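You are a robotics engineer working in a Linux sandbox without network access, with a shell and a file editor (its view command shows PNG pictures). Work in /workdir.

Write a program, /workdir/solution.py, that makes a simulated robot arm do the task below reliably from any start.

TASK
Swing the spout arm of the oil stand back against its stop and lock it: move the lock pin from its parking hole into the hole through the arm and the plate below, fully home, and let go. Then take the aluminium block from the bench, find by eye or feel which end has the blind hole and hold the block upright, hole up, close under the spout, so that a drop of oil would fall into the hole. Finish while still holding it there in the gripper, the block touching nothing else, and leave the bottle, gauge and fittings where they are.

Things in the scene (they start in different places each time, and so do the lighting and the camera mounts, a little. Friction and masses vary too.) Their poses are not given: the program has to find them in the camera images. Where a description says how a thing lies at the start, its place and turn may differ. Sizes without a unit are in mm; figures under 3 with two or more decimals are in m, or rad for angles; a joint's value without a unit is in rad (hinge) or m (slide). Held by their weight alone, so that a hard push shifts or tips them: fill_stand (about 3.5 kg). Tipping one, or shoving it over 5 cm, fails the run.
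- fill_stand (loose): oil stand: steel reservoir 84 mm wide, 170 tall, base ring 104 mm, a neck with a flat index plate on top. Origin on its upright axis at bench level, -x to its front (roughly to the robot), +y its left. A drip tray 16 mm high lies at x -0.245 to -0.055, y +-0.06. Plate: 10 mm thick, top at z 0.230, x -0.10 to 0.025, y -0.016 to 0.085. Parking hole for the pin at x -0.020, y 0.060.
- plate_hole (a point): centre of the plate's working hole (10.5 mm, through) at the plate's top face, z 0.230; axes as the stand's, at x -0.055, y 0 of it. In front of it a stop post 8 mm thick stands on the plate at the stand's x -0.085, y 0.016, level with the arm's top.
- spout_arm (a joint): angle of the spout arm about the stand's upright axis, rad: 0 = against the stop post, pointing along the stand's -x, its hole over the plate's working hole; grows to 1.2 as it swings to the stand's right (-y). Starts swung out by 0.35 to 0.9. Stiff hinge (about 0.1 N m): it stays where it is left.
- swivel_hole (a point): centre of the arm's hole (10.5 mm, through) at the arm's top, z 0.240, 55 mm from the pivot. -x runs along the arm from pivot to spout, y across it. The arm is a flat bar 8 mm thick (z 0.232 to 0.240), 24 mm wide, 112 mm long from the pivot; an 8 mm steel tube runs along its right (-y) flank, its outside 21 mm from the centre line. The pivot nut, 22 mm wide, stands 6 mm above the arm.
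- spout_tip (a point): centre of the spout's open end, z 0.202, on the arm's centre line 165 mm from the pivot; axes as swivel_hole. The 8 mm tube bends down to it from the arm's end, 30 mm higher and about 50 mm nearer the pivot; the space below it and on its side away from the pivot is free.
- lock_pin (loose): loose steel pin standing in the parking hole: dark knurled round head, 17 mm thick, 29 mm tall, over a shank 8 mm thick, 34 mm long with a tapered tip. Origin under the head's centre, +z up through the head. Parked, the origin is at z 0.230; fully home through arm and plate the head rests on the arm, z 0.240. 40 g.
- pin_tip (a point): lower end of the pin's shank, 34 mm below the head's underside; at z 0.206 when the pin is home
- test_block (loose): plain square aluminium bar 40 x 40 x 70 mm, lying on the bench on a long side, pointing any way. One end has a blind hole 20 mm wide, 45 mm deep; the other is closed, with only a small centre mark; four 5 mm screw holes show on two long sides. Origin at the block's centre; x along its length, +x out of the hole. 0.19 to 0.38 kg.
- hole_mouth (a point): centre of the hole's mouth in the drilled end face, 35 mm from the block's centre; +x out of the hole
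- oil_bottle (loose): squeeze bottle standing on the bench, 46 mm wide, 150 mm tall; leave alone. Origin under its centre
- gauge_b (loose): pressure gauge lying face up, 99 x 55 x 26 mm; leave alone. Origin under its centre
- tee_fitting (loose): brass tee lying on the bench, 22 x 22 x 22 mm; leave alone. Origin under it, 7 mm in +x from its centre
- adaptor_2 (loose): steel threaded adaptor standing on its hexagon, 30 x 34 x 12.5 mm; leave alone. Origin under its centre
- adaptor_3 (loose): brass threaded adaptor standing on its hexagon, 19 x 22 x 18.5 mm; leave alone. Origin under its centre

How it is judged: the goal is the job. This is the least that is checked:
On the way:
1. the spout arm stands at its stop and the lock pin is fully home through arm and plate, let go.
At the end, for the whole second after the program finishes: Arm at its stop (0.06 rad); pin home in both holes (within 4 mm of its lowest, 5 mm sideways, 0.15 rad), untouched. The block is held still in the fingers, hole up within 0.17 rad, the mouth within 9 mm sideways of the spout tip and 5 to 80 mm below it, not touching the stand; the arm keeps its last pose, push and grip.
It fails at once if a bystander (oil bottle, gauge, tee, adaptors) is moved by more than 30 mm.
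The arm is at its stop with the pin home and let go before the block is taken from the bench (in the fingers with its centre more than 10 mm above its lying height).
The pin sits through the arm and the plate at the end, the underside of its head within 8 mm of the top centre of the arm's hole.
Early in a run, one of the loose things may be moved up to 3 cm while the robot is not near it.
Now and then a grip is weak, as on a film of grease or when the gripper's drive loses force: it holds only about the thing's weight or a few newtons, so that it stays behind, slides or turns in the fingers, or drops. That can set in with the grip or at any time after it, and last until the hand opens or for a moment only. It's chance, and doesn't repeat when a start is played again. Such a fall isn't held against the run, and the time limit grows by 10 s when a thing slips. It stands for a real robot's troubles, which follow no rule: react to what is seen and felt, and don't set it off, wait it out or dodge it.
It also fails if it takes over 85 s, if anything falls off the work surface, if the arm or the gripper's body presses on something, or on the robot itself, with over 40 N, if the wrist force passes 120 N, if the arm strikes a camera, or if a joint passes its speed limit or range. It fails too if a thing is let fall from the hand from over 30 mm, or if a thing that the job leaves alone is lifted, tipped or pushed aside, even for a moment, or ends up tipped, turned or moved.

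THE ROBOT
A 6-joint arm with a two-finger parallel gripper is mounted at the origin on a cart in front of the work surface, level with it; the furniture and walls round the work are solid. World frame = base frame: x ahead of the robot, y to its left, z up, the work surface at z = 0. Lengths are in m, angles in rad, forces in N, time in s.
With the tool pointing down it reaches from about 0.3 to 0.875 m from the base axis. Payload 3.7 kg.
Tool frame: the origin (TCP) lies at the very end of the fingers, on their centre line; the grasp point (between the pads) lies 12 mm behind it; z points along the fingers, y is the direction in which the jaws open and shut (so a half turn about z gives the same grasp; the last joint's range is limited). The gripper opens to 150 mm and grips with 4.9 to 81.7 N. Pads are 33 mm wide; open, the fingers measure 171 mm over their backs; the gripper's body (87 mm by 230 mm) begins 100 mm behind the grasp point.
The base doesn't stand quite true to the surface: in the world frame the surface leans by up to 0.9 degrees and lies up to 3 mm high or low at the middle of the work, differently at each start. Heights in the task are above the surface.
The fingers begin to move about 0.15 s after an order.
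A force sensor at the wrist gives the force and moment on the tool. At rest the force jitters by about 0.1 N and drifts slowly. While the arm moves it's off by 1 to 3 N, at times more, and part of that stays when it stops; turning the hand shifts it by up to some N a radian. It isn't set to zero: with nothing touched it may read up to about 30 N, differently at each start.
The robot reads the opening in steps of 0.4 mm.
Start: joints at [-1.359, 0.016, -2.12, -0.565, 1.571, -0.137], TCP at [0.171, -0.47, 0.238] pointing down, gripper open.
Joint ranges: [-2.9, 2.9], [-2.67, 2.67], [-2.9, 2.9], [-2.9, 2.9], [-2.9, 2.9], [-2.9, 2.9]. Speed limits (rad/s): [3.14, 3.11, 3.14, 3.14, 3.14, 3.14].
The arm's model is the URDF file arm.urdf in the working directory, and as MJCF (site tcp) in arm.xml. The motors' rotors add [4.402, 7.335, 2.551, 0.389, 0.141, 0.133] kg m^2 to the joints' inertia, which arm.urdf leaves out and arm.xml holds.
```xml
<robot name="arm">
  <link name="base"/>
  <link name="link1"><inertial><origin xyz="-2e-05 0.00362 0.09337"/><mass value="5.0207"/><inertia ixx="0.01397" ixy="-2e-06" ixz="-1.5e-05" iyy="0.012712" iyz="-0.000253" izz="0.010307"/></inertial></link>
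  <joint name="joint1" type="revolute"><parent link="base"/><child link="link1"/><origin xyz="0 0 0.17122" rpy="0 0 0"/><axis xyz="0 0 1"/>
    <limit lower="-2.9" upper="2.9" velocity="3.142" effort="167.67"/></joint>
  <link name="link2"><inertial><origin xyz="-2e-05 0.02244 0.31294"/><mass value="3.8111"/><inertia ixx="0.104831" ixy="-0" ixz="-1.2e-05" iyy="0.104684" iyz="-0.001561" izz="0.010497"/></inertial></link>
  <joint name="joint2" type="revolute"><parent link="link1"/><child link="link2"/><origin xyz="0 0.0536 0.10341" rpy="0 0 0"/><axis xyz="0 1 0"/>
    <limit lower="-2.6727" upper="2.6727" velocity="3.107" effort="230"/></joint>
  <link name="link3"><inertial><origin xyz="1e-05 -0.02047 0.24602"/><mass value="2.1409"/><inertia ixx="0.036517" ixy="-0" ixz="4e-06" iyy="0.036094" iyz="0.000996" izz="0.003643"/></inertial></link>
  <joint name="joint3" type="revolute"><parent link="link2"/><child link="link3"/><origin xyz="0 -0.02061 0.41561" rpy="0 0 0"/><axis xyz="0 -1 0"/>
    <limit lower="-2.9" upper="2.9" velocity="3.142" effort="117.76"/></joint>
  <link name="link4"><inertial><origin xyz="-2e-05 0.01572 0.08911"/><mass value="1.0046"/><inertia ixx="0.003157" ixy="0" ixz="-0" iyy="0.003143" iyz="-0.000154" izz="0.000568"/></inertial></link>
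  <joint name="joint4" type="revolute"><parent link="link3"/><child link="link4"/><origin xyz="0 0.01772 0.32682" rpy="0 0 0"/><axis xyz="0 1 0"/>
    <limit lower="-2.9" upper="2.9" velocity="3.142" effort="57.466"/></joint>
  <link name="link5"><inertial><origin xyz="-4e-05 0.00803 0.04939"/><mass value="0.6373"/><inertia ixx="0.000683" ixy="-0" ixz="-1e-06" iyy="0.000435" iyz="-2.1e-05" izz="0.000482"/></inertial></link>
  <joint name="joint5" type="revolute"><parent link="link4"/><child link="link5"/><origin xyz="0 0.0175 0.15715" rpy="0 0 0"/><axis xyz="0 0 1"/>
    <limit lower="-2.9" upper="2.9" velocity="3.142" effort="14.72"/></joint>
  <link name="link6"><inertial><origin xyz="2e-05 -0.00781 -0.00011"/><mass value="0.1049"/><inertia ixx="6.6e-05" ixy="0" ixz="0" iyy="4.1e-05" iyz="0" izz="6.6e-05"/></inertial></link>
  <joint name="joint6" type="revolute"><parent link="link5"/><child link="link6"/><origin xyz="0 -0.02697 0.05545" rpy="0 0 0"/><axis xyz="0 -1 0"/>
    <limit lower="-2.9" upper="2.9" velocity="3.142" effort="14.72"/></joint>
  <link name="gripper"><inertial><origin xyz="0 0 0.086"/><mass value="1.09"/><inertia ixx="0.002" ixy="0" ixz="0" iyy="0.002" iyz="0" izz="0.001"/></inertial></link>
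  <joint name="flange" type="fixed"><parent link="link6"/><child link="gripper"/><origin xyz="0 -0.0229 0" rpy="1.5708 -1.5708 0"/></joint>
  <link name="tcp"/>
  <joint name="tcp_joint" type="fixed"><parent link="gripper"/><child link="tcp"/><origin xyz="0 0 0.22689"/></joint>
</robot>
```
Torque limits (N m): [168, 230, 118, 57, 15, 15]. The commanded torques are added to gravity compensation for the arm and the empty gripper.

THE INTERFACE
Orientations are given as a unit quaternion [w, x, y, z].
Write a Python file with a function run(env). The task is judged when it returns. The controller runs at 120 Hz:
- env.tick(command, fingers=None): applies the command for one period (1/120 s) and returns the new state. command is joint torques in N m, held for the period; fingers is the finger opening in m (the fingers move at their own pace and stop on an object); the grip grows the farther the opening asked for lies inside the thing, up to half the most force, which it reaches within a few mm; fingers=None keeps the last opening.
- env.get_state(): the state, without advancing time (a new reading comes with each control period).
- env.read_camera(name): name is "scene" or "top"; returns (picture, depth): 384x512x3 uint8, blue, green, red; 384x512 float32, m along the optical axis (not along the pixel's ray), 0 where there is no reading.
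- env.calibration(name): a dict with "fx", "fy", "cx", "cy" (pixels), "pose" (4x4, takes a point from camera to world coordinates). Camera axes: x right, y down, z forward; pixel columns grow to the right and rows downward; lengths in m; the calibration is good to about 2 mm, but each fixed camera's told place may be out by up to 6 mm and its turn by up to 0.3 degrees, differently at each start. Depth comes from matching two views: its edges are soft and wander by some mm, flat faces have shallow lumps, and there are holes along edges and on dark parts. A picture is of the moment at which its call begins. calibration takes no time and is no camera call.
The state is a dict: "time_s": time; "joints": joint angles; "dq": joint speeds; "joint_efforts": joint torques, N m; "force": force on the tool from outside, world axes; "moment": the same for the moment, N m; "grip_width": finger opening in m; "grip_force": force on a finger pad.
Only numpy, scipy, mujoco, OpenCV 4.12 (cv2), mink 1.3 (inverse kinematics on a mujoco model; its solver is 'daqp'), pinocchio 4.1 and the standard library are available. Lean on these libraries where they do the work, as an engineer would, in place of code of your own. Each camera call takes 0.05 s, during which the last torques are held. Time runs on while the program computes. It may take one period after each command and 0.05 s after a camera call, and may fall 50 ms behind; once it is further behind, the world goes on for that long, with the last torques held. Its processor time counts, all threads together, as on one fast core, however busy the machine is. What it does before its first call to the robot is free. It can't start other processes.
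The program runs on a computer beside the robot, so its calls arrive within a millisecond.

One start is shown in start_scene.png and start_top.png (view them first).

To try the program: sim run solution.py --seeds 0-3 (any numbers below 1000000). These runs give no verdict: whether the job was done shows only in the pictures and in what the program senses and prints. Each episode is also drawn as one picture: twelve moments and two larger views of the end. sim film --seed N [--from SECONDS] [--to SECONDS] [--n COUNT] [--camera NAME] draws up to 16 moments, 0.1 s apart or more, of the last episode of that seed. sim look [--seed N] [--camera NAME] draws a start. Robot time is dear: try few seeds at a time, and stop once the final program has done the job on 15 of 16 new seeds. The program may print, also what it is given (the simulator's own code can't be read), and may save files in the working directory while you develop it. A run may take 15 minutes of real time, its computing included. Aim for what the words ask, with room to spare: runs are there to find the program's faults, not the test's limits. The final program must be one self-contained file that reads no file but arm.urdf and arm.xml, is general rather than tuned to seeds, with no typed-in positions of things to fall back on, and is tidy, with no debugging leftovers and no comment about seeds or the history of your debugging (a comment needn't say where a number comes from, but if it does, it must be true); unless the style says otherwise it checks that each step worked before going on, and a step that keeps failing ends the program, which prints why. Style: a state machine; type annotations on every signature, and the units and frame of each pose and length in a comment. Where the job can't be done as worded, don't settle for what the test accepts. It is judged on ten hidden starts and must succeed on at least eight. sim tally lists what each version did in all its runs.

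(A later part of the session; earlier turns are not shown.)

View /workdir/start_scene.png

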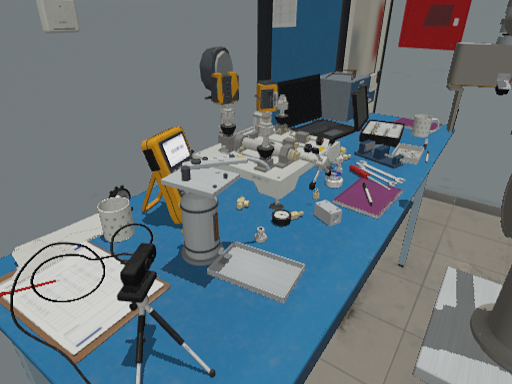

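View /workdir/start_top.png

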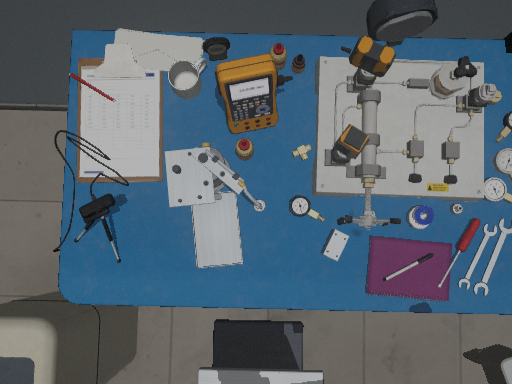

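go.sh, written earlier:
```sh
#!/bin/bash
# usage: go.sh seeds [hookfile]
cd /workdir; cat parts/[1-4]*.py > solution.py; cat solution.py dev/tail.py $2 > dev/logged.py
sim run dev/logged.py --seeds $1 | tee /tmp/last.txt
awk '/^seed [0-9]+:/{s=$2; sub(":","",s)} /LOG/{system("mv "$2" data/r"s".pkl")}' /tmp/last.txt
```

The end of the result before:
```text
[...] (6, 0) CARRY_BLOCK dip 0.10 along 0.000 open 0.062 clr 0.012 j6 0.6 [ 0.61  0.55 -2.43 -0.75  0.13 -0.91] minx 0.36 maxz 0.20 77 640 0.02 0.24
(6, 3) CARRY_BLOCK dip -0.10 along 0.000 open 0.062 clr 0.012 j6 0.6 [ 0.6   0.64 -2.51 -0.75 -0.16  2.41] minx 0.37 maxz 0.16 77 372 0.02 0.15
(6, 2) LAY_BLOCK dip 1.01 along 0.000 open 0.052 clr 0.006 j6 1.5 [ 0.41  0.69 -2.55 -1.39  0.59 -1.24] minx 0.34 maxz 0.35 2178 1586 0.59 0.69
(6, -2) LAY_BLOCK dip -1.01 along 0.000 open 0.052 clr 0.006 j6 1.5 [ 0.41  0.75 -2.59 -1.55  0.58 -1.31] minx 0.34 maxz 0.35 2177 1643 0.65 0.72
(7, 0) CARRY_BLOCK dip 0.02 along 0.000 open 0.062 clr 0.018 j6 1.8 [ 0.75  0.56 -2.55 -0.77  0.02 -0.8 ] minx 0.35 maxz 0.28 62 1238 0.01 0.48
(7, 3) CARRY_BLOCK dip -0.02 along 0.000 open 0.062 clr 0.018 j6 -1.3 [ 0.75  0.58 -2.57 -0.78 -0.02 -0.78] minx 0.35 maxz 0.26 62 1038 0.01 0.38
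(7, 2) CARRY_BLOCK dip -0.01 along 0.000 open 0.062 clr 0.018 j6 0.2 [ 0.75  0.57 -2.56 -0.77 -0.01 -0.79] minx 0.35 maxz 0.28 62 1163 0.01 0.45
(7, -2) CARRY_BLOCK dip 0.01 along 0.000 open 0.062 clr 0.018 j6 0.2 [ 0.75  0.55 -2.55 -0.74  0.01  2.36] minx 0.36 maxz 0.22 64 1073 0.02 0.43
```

```bash
cd /workdir; PYTHONPATH=dev python - <<'E'
from ed import *
span(2,'    spread = np.linspace(-0.007','def point_to_hole','''    spread = np.linspace(-0.007, 0.007, 15)
    spots = apply(end, lattice(0, spread, spread))
    pixel = into(view.pose, end[:3, 3])[2] / view.focal[0]  # m
    rings = spots[:, None] + 2 * pixel * compass(12) @ view.pose[:3, :3].T
    around = view.sample(view.green, rings).min(-1)
    return float(np.max(1 - view.sample(view.green, spots) / np.maximum(around, 1)))


''')
span(3,'            inward, lead, roll_lead, pitch =','                radius = np.hypot','''            inward, hurry, lead, roll_lead, pitch = min(1.0, trial / 60) * random.uniform(
                (0, -0.2, -0.4, -0.3, -0.2), (0.25, 1.2, 0.3, 0.6, 0.8))
            wide = min(0.35, 0.35 * (trial / 1000) ** 1.4 if load else trial / 400)  # m
            vias = []
            for share in (0.25, 0.5, 0.75):
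                position = (ends[0] + min(1, share * (1 + hurry)) * (ends[1] - ends[0])
                            + wide * random.uniform((0, -0.4, 0.1), (0, 0.4, 1)))
''')
E
cat parts/[1-4]*.py > solution.py
cat > dev/mc.py <<'E'
import sys; sys.path.insert(0,'dev')
from rp import *
from t2 import setup
from multiprocessing import Pool
def job(s):
    j,b=setup(s) if s<8 else withblock(s); rng=np.random.default_rng(s); out=[]
    if into(b,j.scene.pose[:3,3])[0]<0: b=b@turn(np.pi*Z)
    print(s,'mark',round(centre_mark(j.scene,b@shift(MOUTH)),2))
    while len(out)<int(sys.argv[2]):
        mode=sys.argv[1]; yaw=turn(rng.uniform(-3.14,3.14)*Z)
        if mode=='bench': b=j.bench@shift((rng.uniform(.41,.61),rng.uniform(-.19,.03),.02))@yaw
        else:
            b=j.stand@shift((rng.uniform(-.25,-.09),rng.uniform(-.14,.04),.02))@yaw
            if mode=='stand': b=b@shift(.015*Z)@turn(rng.choice([-1,1])*np.pi/2*Y)
        if box_distance(into(b,j.planner.obstacles.data),BLOCK_HALF).min()<.006 or b[0,3]<.34: continue
        t=time.process_time(); stage='grasp'
        try:
            g,st=j.choose_grasp(b); stage='go'; j.planner.route(j.lookout,g.ready,g.opening); stage='carry'
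            q=j.planner.hold(j.block,j.under_spout())+BESIDE_SPOUT if st is State.CARRY_BLOCK else next(j.planner.lay_downs(j.block,j.under_spout()[:3,3])).ready
            p=j.planner.route(g.ready,q,grip_width(j.block),j.block); P=np.array([j.kinematics.tool(x)[:3,3] for x in p(np.linspace(0,1,30))])
            dt=time.process_time()-t
            if st is State.CARRY_BLOCK:
                stage='back'; j.robot.joints=q; l=next(j.planner.lay_downs(j.block,j.under_spout()[:3,3]),None); j.robot.joints=j.lookout
                if l is None: raise StepFailed('nolay')
                j.planner.route(q,l.ready,.04,j.block)
            out.append((st.name+('F' if g.ready[4]<0 else ''),P[:,2].max(),P[:,0].min(),dt))
        except StepFailed as e:
            out.append(('FAIL '+stage,0,1,time.process_time()-t)); print('  ',s,stage,e,b[:3,3],b[:3,0])
    return out
if __name__=='__main__':
    R=sum(Pool(4).map(job,[0,1,2,3,4,5,6,7,14]),[]); print(Counter(r[0] for r in R))
    for k,n in ((1,'maxz'),(2,'minx'),(3,'cpu')): print(n,np.percentile([r[k] for r in R],[0,10,50,75,90,100]))
E
export OMP_NUM_THREADS=1; python dev/mc.py bench 25; python dev/mc.py tray 10 | grep -v mark; python dev/mc.py stand 10| grep -v mark
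```

```text
1 mark 0.18
6 mark 0.35
3 mark 0.02
5 mark 0.05
0 mark 0.43
7 mark 0.07
2 mark 0.1
4 mark 0.45
14 mark 0.04
Counter({'CARRY_BLOCK': 185, 'LAY_BLOCK': 40})
maxz [0.069 0.075 0.162 0.169 0.194 0.384]
minx [0.324 0.347 0.362 0.375 0.42  0.488]
cpu [0.062 0.081 0.176 0.382 0.625 1.053]
   5 carry there is no clear path [0.396 0.101 0.02 ] [-0.204 -0.979 -0.012]
   4 grasp there is no room to grasp the block [0.504 0.2   0.014] [ 0.993 -0.117 -0.012]
Counter({'CARRY_BLOCK': 59, 'LAY_BLOCK': 29, 'FAIL grasp': 1, 'FAIL carry': 1})
maxz [0.    0.071 0.154 0.171 0.195 0.421]
minx [0.318 0.344 0.368 0.412 0.451 1.   ]
cpu [0.058 0.088 0.252 0.441 0.696 1.585]
   5 carry there is no clear path [ 0.46  -0.016  0.034] [-0.001  0.012 -1.   ]
   14 carry there is no clear path [ 0.424 -0.034  0.035] [ 0.005 -0.007 -1.   ]
   14 carry there is no clear path [ 0.375 -0.046  0.035] [ 0.005 -0.007 -1.   ]
   14 carry there is no clear path [ 0.409 -0.072  0.035] [ 0.005 -0.007 -1.   ]
   14 carry there is no clear path [ 0.384 -0.065  0.035] [-0.005  0.007  1.   ]
Counter({'LAY_BLOCK': 53, 'CARRY_BLOCK': 30, 'FAIL carry': 5, 'CARRY_BLOCKF': 1, 'LAY_BLOCKF': 1})
maxz [0.    0.083 0.16  0.242 0.284 0.395]
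minx [0.218 0.334 0.36  0.378 0.452 1.   ]
cpu [0.143 0.241 0.594 1.117 1.531 1.934]
```

```bash
cd /workdir; PYTHONPATH=dev python - <<'E'
from ed import *
span(3,'    def lay_downs',None,'''    def lay_downs(self, block: Box, spout: Array, joints: Array) -> list[Grasp]:
        """Ways to lay the held block (tool frame) on its side on a free patch of bench to the
        right of the spout (m, world); those nearest to the joint angles (rad) come first."""
        rolls = [turn(k * np.pi / 2 * X) @ np.linalg.inv(block.pose) for k in range(4)]
        from_above = rolls[int(np.argmin([roll[2, 2] for roll in rolls]))]
        spots = lattice(np.arange(0.42, 0.53, 0.02), spout[1] - np.arange(0.1, 0.4, 0.02), 0)
        spots = apply(self.bench, spots)
        room = cKDTree(self.obstacles.data[:, :2], balanced_tree=False).query(spots[:, :2])[0]
        opening = grip_width(block) + 0.022
        headings = (-1.3, 1.8, -0.7, 2.4, -1.9, 1.2)  # rad, world: an end faces the scene camera
        ways = []
        for flipped in (False, True):
            for spot, heading in product(spots[np.argsort(-room)[:24:2]], headings):
                tool = shift(spot + (BLOCK_HALF[2] + 0.004) * Z) @ turn(heading * Z) @ from_above
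                if len(ways) < 8 and self.hand_clearance(tool, opening, block) > 0.010:
                    if grasp := self.approach(tool, opening, block, flipped):
                        ways.append(grasp)
        return [ways[k] for k in np.argsort([np.linalg.norm(way.ready - joints) for way in ways])]


''')
sub(4,"next(self.planner.lay_downs(self.block, place[:3, 3]), None)","self.planner.lay_downs(self.block, place[:3, 3], grasp.ready)")
span(4,'        grasp = next(self.planner.lay_downs','        self.carry(grasp.ready','''        ways = self.planner.lay_downs(self.block, self.under_spout()[:3, 3], robot.joints)
        if not ways:
            raise StepFailed("there is no room to lay the block down")
        grasp = ways[self.failures[State.LAY_BLOCK] % len(ways)]
''')
s=open('parts/4_job.py').read().replace("        failures: Counter[State] = Counter()\n","").replace(" failures[state]"," self.failures[state]").replace("        self.top: View\n","        self.failures: Counter[State] = Counter()\n        self.top: View\n"); open('parts/4_job.py','w').write(s)
sub(1,"islice, product","product")
for f in ('dev/mc.py','dev/t2.py'):
    s=open(f).read().replace("next(j.planner.lay_downs(j.block,j.under_spout()[:3,3]))","j.planner.lay_downs(j.block,j.under_spout()[:3,3],g.ready)[0]").replace("next(j.planner.lay_downs(j.block,j.under_spout()[:3,3]),None)","next(iter(j.planner.lay_downs(j.block,j.under_spout()[:3,3],q)),None)"); open(f,'w').write(s)
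E
dev/go.sh 1,3,14,20
```

```text
seed 1: ran (60.61 s, 2.27 s of it while the program computed)
  peaks (forces smoothed over 0.04 s; joint_speed as a share of its limit): {'wrist_N': 7.01, 'joint_speed': 0.65}
  printed:
      0.0 s  CALIBRATE
      2.6 s  SURVEY
      3.4 s  SWING_ARM
      9.5 s  SURVEY
     11.5 s  PULL_PIN
     16.7 s  INSERT_PIN
     20.8 s  SURVEY
     22.9 s  PICK_BLOCK
             failed: the grip went weak
     29.4 s  SURVEY
     31.7 s  PICK_BLOCK
     40.7 s  LAY_BLOCK
     44.9 s  SURVEY
     49.0 s  PICK_BLOCK
     54.2 s  CARRY_BLOCK
     57.9 s  INSPECT_BLOCK
    held [-0.0008  0.      0.0023] 0.019 0.04269425882593192
     58.2 s  PRESENT_BLOCK
    held [0.0016 0.     0.    ] -0.019 0.013937093514637955
             mouth 0.8 mm aside of the spout and 20 mm below it, leaning 0.02 rad
     59.2 s  Done: arm locked, block held under the spout.
    LOG data/run_8156.pkl
seed 3: ran (37.23 s, 1.29 s of it while the program computed)
  peaks (forces smoothed over 0.04 s; joint_speed as a share of its limit): {'wrist_N': 5.53, 'joint_speed': 0.62}
  printed:
      0.0 s  CALIBRATE
      2.6 s  SURVEY
      3.4 s  SWING_ARM
     10.3 s  SURVEY
     12.4 s  PULL_PIN
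     17.7 s  INSERT_PIN
     21.8 s  SURVEY
     24.0 s  PICK_BLOCK
     30.1 s  CARRY_BLOCK
     34.5 s  INSPECT_BLOCK
    held [0.0002 0.     0.0025] -0.078 0.037578354398516534
     34.8 s  PRESENT_BLOCK
    held [ 0.0014 -0.     -0.0029] 0.049 0.020572674811100755
             mouth 1.2 mm aside of the spout and 21 mm below it, leaning 0.05 rad
     35.8 s  Done: arm locked, block held under the spout.
    LOG data/run_21192.pkl
seed 14: ran (57.87 s, 2.16 s of it while the program computed)
  peaks (forces smoothed over 0.04 s; joint_speed as a share of its limit): {'wrist_N': 5.57, 'joint_speed': 0.65}
  printed:
      0.0 s  CALIBRATE
      2.6 s  SURVEY
      3.3 s  SWING_ARM
      9.2 s  SURVEY
     11.0 s  PULL_PIN
     16.0 s  INSERT_PIN
     20.1 s  SURVEY
     22.0 s  PICK_BLOCK
     27.9 s  CARRY_BLOCK
     33.1 s  INSPECT_BLOCK
    held [ 0.0007  0.     -0.0016] -0.129 0.027191924688828917
     33.4 s  PRESENT_BLOCK
             failed: there is no clear path
     34.8 s  LAY_BLOCK
     43.6 s  SURVEY
     45.7 s  PICK_BLOCK
     50.7 s  CARRY_BLOCK
     55.2 s  INSPECT_BLOCK
    held [-0.0013 -0.     -0.0003] -0.002 0.043355978753735425
     55.5 s  PRESENT_BLOCK
    held [ 0.0008  0.     -0.0001] -0.008 0.023678314179502502
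             mouth 0.4 mm aside of the spout and 21 mm below it, leaning 0.01 rad
     56.5 s  Done: arm locked, block held under the spout.
    LOG data/run_89232.pkl
seed 20: ran (35.29 s, 1.11 s of it while the program computed)
  peaks (forces smoothed over 0.04 s; joint_speed as a share of its limit): {'wrist_N': 3.65, 'joint_speed': 0.62}
  printed:
      0.0 s  CALIBRATE
      2.6 s  SURVEY
      3.3 s  SWING_ARM
     10.3 s  SURVEY
     12.4 s  PULL_PIN
     17.7 s  INSERT_PIN
     21.8 s  SURVEY
     24.0 s  PICK_BLOCK
     29.3 s  CARRY_BLOCK
     32.6 s  INSPECT_BLOCK
    held [-0.0033  0.     -0.0004] 0.016 0.039900348552344644
     32.8 s  PRESENT_BLOCK
    held [ 0.     -0.     -0.0007] -0.004 0.032592902645471544
             mouth 0.9 mm aside of the spout and 22 mm below it, leaning 0.00 rad
     33.9 s  Done: arm locked, block held under the spout.
    LOG data/run_60741.pkl
seed 1 drawn, picture: /workdir/pics/film_18_1.png
seed 3 drawn, picture: /workdir/pics/film_18_3.png
seed 14 drawn, picture: /workdir/pics/film_18_14.png
seed 20 drawn, picture: /workdir/pics/film_18_20.png
4 run
```

```bash
cd /workdir; cat > /tmp/d.py <<'E'
import sys; sys.path.insert(0,'dev')
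from fin import *
O=[]
for s,st in ((3,'inspect_block'),(3,'present_block'),(14,'inspect_block'),(1,'inspect_block')):
    V=[v for v in pickle.load(open(f'data/r{s}.pkl','rb'))['views'] if v['state']==st][:2]; T=K.tool(V[0]['q']); B=T@V[0]['block']; print(V[0]['q'],V[0]['block'][:3,0])
    im=np.full((480,480,3),255,'u1')
    for v,c in zip(V,((0,0,255),(255,0,0))):
        W=mk(v); P=W.points(B)[ndimage.morphological_gradient(np.nan_to_num(W.depth), 3) < 0.012]; P=P[box_distance(P,(.06,.017,.06))<0]
        for p in P: cv2.circle(im,(int(240+p[2]*4000),int(240-p[0]*4000)),1,c,-1)
    cv2.rectangle(im,(160,100),(320,380),(0,160,0))
    O.append(np.vstack([im,crop(mk(V[0]),V[0]['im'],B[:3,3],apply(B,box),30,8),crop(mk(V[1]),V[1]['im'],B[:3,3],apply(B,box),40,6)]))
cv2.imwrite('/tmp/z.png',np.hstack(O))
for s in (1,3,14,20):
    L=pickle.load(open(f'data/r{s}.pkl','rb'))['log']; k=(L[:,19]-L[:,20]>.01)&(L[:,21]<39.5); print(s,L[k][::12][:,[0,21]].round(1).tolist())
E
python /tmp/d.py
```

View /tmp/z.png

View /workdir/pics/film_18_1.png

```text
[ 0.228854    0.43937327 -1.78360659  1.46580168 -1.15161011  0.2430684 ] [-8.79892055e-01  1.80601723e-17 -4.75173623e-01]
[ 0.34823674  0.43245367 -1.84297278  1.34296894 -1.08212813  0.23802935] [-9.14286068e-01  1.54037761e-17 -4.05069113e-01]
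[ 0.12672882  0.06861304 -2.33292542  1.05570494 -1.21619119  0.11300591] [-9.56689816e-01 -8.69987243e-17 -2.91109250e-01]
[ 0.3553693   0.60064812 -2.20862829 -0.14846908 -0.2123748   2.67056482] [ 9.95236977e-01 -9.37735336e-17  9.74851751e-02]
1 [[0.6, 0.0], [0.6, 0.0], [0.8, 0.0], [0.8, 0.0], [1.0, 0.0], [1.0, 0.0], [1.2, 0.0], [1.2, 0.0], [1.4, 0.0], [1.4, 0.0], [28.2, 25.1], [28.3, 19.5], [49.2, 0.0], [49.4, 0.0], [49.4, 0.0]]
3 [[0.6, 0.0], [0.6, 0.0], [0.8, 0.0], [0.8, 0.0], [1.0, 0.0], [1.0, 0.0], [1.2, 0.0], [1.2, 0.0], [1.4, 0.0], [1.4, 0.0]]
14 [[0.6, 0.0], [0.6, 0.0], [0.8, 0.0], [0.8, 0.0], [1.0, 0.0], [1.0, 0.0], [1.2, 0.0], [1.2, 0.0], [1.4, 0.0], [1.4, 0.0]]
20 [[0.5, 0.0], [0.6, 0.0], [0.7, 0.0], [0.8, 0.0], [0.9, 0.0], [1.0, 0.0], [1.1, 0.0], [1.2, 0.0], [1.3, 0.0], [1.4, 0.0]]
```

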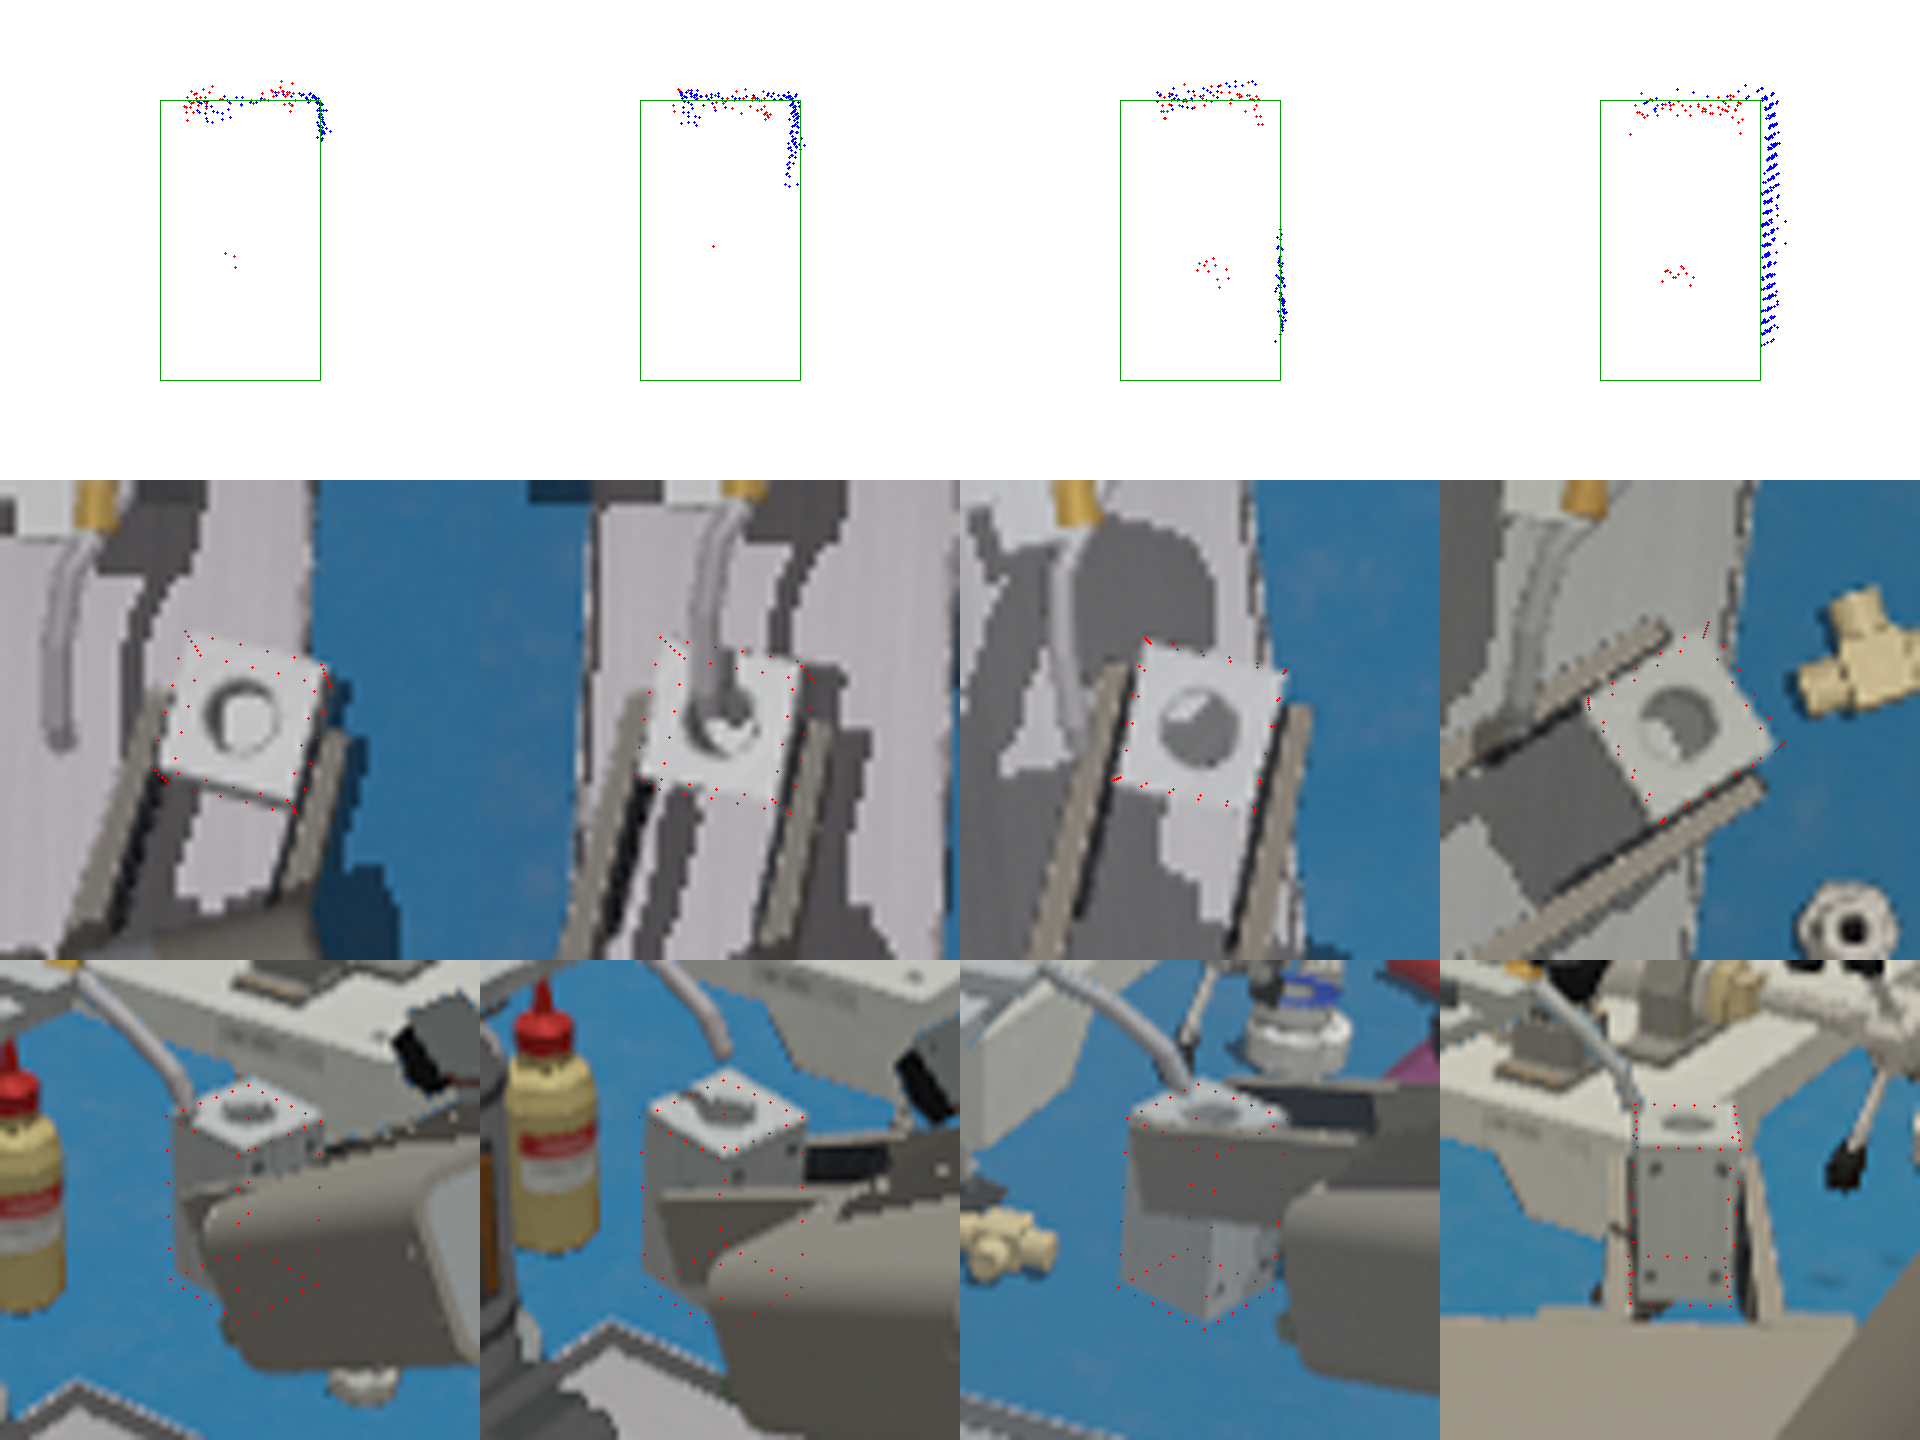

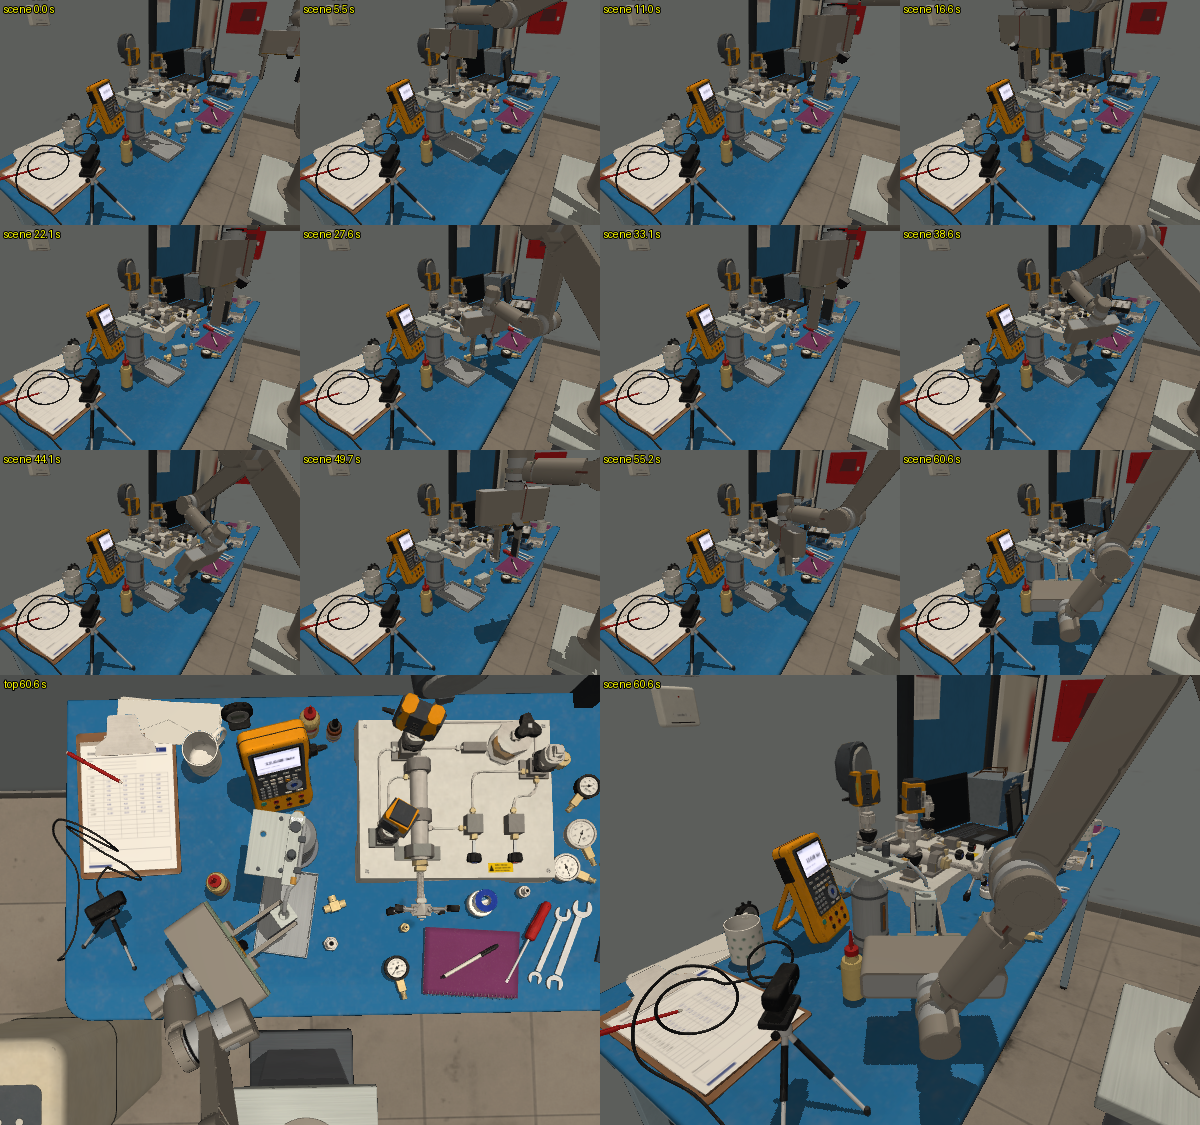

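```bash
cd /workdir; PYTHONPATH=dev python - <<'E'
from ed import *
span(2,'def find_held_block','def bore_depth','''def slip_between(before: Pose, after: Pose) -> float:
    """Mean distance (m) between the block's ends in two poses, given in the same frame."""
    ends = np.array([MOUTH, -MOUTH])
    return float(np.linalg.norm(apply(after, ends) - apply(before, ends), axis=1).mean())


def find_held_block(views: list[View], tool: Pose, expected: Pose, stand: Pose) -> Pose:
    """The pose (tool frame) of the block between the fingers, where it may have slid or turned
    from the `expected` one. `tool` and `stand` are world poses."""
    points = np.vstack([
        view.points(tool)[ndimage.morphological_gradient(np.nan_to_num(view.depth), 3) < 0.014]
        for view in views])
    points = points[box_distance(points + 0.01 * Z, (0.07, 0.017, 0.07)) < 0]
    spout = cKDTree(into(tool, apply(stand, stand_points(0.0))))
    points = points[spout.query(points)[0] > 0.014]
    if len(points) < 40:
        raise StepFailed("the block is not in view between the fingers")

    def refit(guess: Pose, free: list[int]) -> tuple[Pose, float]:
        """As fit_block, without the points that lie in the bore."""
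        local = into(guess, points)
        return fit_block(points[np.hypot(local[:, 1], local[:, 2]) > 0.013], guess, free)

    down = -tool[2, :3] * (1, 0, 1)  # tool frame
    for angle, sag in product((0, -0.5, 0.5), (0, 0.02)):
        pose, _ = fit_block(points, shift(sag * down) @ expected @ turn(angle * Y), [0, 2, 4])
        pose, share = refit(pose, [0, 2, 4])
        local = into(pose, points)
        on_side = local[np.abs(np.abs(local[:, 2]) - BLOCK_HALF[2]) < 0.003, 0]
        bands_seen = np.sum(np.histogram(on_side, 7, (-BLOCK_HALF[0], BLOCK_HALF[0]))[0] > 10)
        if share > 0.85 and bands_seen >= 4:
            return pose
    # Too little of a side shows to measure a turn: all that can be told is that nothing moved.
    pose, share = refit(expected, [0, 2])
    if share < 0.75 or slip_between(expected, pose) > 0.005:
        raise StepFailed("the block has shifted in the fingers")
    return pose


''')
span(4,'        ends = np.array([MOUTH','    def inspect_block','''        print("held", (np.linalg.inv(before) @ pose)[:3, 3].round(4), (np.linalg.inv(before) @ pose)[2, 0].round(3), bore_depth(self.top, self.robot.tool() @ pose))
        return slip_between(before, pose)

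''')
span(4,'    def lift(','    def choose_grasp','')
sub(4,'    def carry(self','''    def lift(self, grasp: Grasp, width: float) -> None:
        """Go in, grip a thing `width` (m) wide and come out with it. If the grip is felt to be
        weak, put the thing back and grip it anew; if all fails, come out empty."""
        robot, ready = self.robot, self.kinematics.tool(grasp.ready)
        try:
            robot.slide_to(grasp.tool, 0.09)
            for tries_left in (2, 1, 0):
                robot.grasp(width)
                taken_from = self.kinematics.tool(robot.joints)  # world
                try:
                    if robot.slide((ready - grasp.tool)[:3, 3], 0.1, 12.0, yielding=True, wary=True):
                        raise StepFailed("the load is stuck")
                    return
                except StepFailed as failure:
                    if not robot.grips(width):
                        raise
                    robot.slide(robot.way_to(taken_from), 0.06, 6.0, yielding=True)
                    if not tries_left or np.linalg.norm(robot.way_to(taken_from)) > 0.002:
                        raise
                    print(f"         {failure}: gripping again")
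                    robot.set_opening(grasp.opening)
        except StepFailed:
            robot.set_opening(grasp.opening)
            robot.slide(robot.way_to(ready), 0.15, 40.0)
            raise

    def carry(self''')
span(4,'    def pull_pin','    def insert_pin','''    def pull_pin(self) -> State:
        """Grip the standing pin by its head and draw it out of its hole."""
        grip = self.pin @ pointing_down(0.007 * Z, -np.pi / 2)  # world
        self.pin_in_hand = np.linalg.inv(grip) @ self.pin
        rise = ARM_TOP + self.PIN_HOVER - into(self.stand, self.pin[:3, 3])[2]  # m
        ready = self.kinematics.reach(grip @ shift(-max(rise, 0.04) * Z))
        self.go(ready, self.PIN_OPENING)
        self.lift(Grasp(grip, self.PIN_OPENING, ready), HEAD_WIDTH)
        return State.INSERT_PIN

''')
sub(3,"            if np.linalg.norm(self.force - usual) > self.KNOCK:\n                trouble = \"the hand knocked","            held_back = np.abs(self.joints - self.state[\"joints\"]).max() > 0.02\n            if held_back or np.linalg.norm(self.force - usual) > self.KNOCK:\n                trouble = \"the robot knocked")
sub(4,"        self.carry(joints, self.block, wary=True)\n        slip","        robot.travel(joint_path(robot.joints, joints), loaded=True, wary=True)\n        slip")
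sub(4,"        if joints is None:\n            raise StepFailed(\"the spout is out of reach\")","        if joints is None or self.planner.clearance(\n                joints, grip_width(self.block), self.block) < 2 * Planner.SNUG:\n            raise StepFailed(\"there is no room under the spout in this grasp\")")
E
dev/go.sh 8-15
```

```text
seed 8: ran (33.92 s, 1.23 s of it while the program computed)
  peaks (forces smoothed over 0.04 s; joint_speed as a share of its limit): {'wrist_N': 3.53, 'joint_speed': 0.62}
  printed:
      0.0 s  CALIBRATE
      2.6 s  SURVEY
      3.3 s  SWING_ARM
      9.4 s  SURVEY
     11.4 s  PULL_PIN
     16.7 s  INSERT_PIN
     20.8 s  SURVEY
     22.9 s  PICK_BLOCK
     28.2 s  CARRY_BLOCK
     31.1 s  INSPECT_BLOCK
    held [-0.0019  0.      0.0005] 0.0 0.041238424466102486
     31.4 s  PRESENT_BLOCK
    held [0.0001 0.     0.0005] 0.0 0.016001691074008895
             mouth 0.4 mm aside of the spout and 22 mm below it, leaning 0.00 rad
     32.4 s  Done: arm locked, block held under the spout.
    LOG data/run_58707.pkl
seed 9: ran (34.43 s, 1.12 s of it while the program computed)
  peaks (forces smoothed over 0.04 s; joint_speed as a share of its limit): {'wrist_N': 4.05, 'joint_speed': 0.65}
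  printed:
      0.0 s  CALIBRATE
      2.6 s  SURVEY
      3.3 s  SWING_ARM
      8.9 s  SURVEY
     10.8 s  PULL_PIN
     15.8 s  INSERT_PIN
     19.9 s  SURVEY
     21.9 s  PICK_BLOCK
     27.1 s  CARRY_BLOCK
     31.8 s  INSPECT_BLOCK
    held [0.001 0.    0.   ] 0.011 0.04018077293504668
     32.1 s  PRESENT_BLOCK
    held [-0.0003  0.      0.0005] -0.032 0.013065311276713343
             mouth 0.7 mm aside of the spout and 22 mm below it, leaning 0.03 rad
     33.0 s  Done: arm locked, block held under the spout.
    LOG data/run_18510.pkl
seed 10: ran (35.98 s, 1.14 s of it while the program computed)
  peaks (forces smoothed over 0.04 s; joint_speed as a share of its limit): {'wrist_N': 3.97, 'joint_speed': 0.65}
  printed:
      0.0 s  CALIBRATE
      2.6 s  SURVEY
      3.3 s  SWING_ARM
      9.2 s  SURVEY
     11.3 s  PULL_PIN
             the grip went weak: gripping again
     18.1 s  INSERT_PIN
     22.2 s  SURVEY
     24.4 s  PICK_BLOCK
     29.6 s  CARRY_BLOCK
     33.3 s  INSPECT_BLOCK
    held [-0.003   0.      0.0031] -0.009 0.042022661242721526
     33.6 s  PRESENT_BLOCK
    held [ 0.     -0.     -0.0002] -0.002 0.0076656176643632445
             mouth 0.3 mm aside of the spout and 22 mm below it, leaning 0.00 rad
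     34.5 s  Done: arm locked, block held under the spout.
    LOG data/run_71063.pkl
seed 11: ran (33.59 s, 1.31 s of it while the program computed)
  peaks (forces smoothed over 0.04 s; joint_speed as a share of its limit): {'wrist_N': 3.91, 'joint_speed': 0.66}
  printed:
      0.0 s  CALIBRATE
      2.7 s  SURVEY
      3.4 s  SWING_ARM
     10.5 s  SURVEY
     12.8 s  PULL_PIN
     18.2 s  INSERT_PIN
     22.3 s  SURVEY
     24.6 s  PICK_BLOCK
     30.9 s  CARRY_BLOCK
             failed: there is no clear path
     32.2 s  LAY_BLOCK
             failed: there is no room to lay the block down
     32.2 s  LAY_BLOCK
             failed: there is no room to lay the block down
     32.2 s  LAY_BLOCK
             failed: there is no room to lay the block down
     32.3 s  LAY_BLOCK
             failed: there is no room to lay the block down
    Giving up: LAY_BLOCK keeps failing: there is no room to lay the block down.
    LOG data/run_16942.pkl
seed 12: ran (41.95 s, 1.26 s of it while the program computed)
  peaks (forces smoothed over 0.04 s; joint_speed as a share of its limit): {'wrist_N': 4.21, 'joint_speed': 0.67}
  printed:
      0.0 s  CALIBRATE
      2.6 s  SURVEY
      3.3 s  SWING_ARM
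      9.7 s  SURVEY
     11.8 s  PULL_PIN
             the grip went weak: gripping again
     19.3 s  INSERT_PIN
     23.4 s  SURVEY
     25.7 s  PICK_BLOCK
     31.6 s  CARRY_BLOCK
     35.6 s  INSPECT_BLOCK
    held [ 0.0013  0.     -0.0002] 0.0 0.0004275694508307226
             the closed end is up
     35.9 s  CARRY_BLOCK
     39.3 s  INSPECT_BLOCK
    held [ 0.0015  0.     -0.0004] -0.019 0.04323900438388545
     39.6 s  PRESENT_BLOCK
    held [ 0.0001  0.     -0.0002] 0.03 0.02354114709200822
             mouth 0.9 mm aside of the spout and 22 mm below it, leaning 0.03 rad
     40.5 s  Done: arm locked, block held under the spout.
    LOG data/run_91857.pkl
seed 13: ran (55.68 s, 1.64 s of it while the program computed)
  peaks (forces smoothed over 0.04 s; joint_speed as a share of its limit): {'wrist_N': 7.02, 'joint_speed': 0.65}
  printed:
      0.0 s  CALIBRATE
      2.6 s  SURVEY
      3.3 s  SWING_ARM
     10.1 s  SURVEY
     12.4 s  PULL_PIN
     17.9 s  INSERT_PIN
     22.0 s  SURVEY
     24.3 s  PICK_BLOCK
     29.5 s  CARRY_BLOCK
     34.5 s  INSPECT_BLOCK
    held [0.0005 0.     0.0041] -0.0 0.032031343691602654
     34.8 s  PRESENT_BLOCK
    held [ 0.0016  0.     -0.005 ] 0.012 -0.015813419008573026
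             mouth 4.7 mm aside of the spout and 20 mm below it, leaning 0.01 rad
             failed: the block is slipping in the fingers
     35.9 s  LAY_BLOCK
     42.4 s  SURVEY
     45.1 s  PICK_BLOCK
     50.3 s  CARRY_BLOCK
     53.0 s  INSPECT_BLOCK
    held [0.0012 0.     0.0004] -0.027 0.04083587054394289
     53.3 s  PRESENT_BLOCK
    held [ 0.0018  0.     -0.0006] 0.019 0.014541096544465948
             mouth 0.0 mm aside of the spout and 20 mm below it, leaning 0.02 rad
     54.3 s  Done: arm locked, block held under the spout.
    LOG data/run_58245.pkl
seed 14: ran (57.38 s, 1.72 s of it while the program computed)
  peaks (forces smoothed over 0.04 s; joint_speed as a share of its limit): {'wrist_N': 5.74, 'joint_speed': 0.66}
  printed:
      0.0 s  CALIBRATE
      2.6 s  SURVEY
      3.3 s  SWING_ARM
      9.2 s  SURVEY
     11.0 s  PULL_PIN
     16.0 s  INSERT_PIN
     20.1 s  SURVEY
     22.0 s  PICK_BLOCK
     28.5 s  CARRY_BLOCK
     33.6 s  INSPECT_BLOCK
             failed: the block has shifted in the fingers
     33.9 s  LAY_BLOCK
     40.4 s  SURVEY
     44.5 s  PICK_BLOCK
     49.8 s  CARRY_BLOCK
     54.7 s  INSPECT_BLOCK
    held [ 0.0001  0.     -0.0008] -0.007 0.04318490145200615
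     55.0 s  PRESENT_BLOCK
    held [0.0002 0.     0.0001] -0.014 -0.021443414714816755
             mouth 0.5 mm aside of the spout and 22 mm below it, leaning 0.01 rad
     56.0 s  Done: arm locked, block held under the spout.
    LOG data/run_89232.pkl
seed 15: ran (55.21 s, 1.69 s of it while the program computed)
  peaks (forces smoothed over 0.04 s; joint_speed as a share of its limit): {'wrist_N': 7.92, 'joint_speed': 0.66}
  printed:
      0.0 s  CALIBRATE
      2.6 s  SURVEY
      3.4 s  SWING_ARM
      9.7 s  SURVEY
     11.9 s  PULL_PIN
     17.3 s  INSERT_PIN
     21.3 s  SURVEY
     23.6 s  PICK_BLOCK
     29.2 s  CARRY_BLOCK
     33.3 s  INSPECT_BLOCK
             failed: the block has shifted in the fingers
     33.6 s  LAY_BLOCK
     40.9 s  SURVEY
     43.3 s  PICK_BLOCK
     48.9 s  CARRY_BLOCK
     52.6 s  INSPECT_BLOCK
    held [ 0.0002 -0.      0.0011] -0.0 0.03904608093436768
     52.8 s  PRESENT_BLOCK
    held [ 0.0009  0.     -0.    ] 0.003 0.014678963331659689
             mouth 0.1 mm aside of the spout and 21 mm below it, leaning 0.00 rad
     53.8 s  Done: arm locked, block held under the spout.
    LOG data/run_88677.pkl
seed 8 drawn, picture: /workdir/pics/film_26_8.png
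seed 9 drawn, picture: /workdir/pics/film_26_9.png
seed 10 drawn, picture: /workdir/pics/film_26_10.png
seed 11 drawn, picture: /workdir/pics/film_26_11.png
seed 12 drawn, picture: /workdir/pics/film_26_12.png
seed 13 drawn, picture: /workdir/pics/film_26_13.png
seed 14 drawn, picture: /workdir/pics/film_26_14.png
seed 15 drawn, picture: /workdir/pics/film_26_15.png
8 run
```

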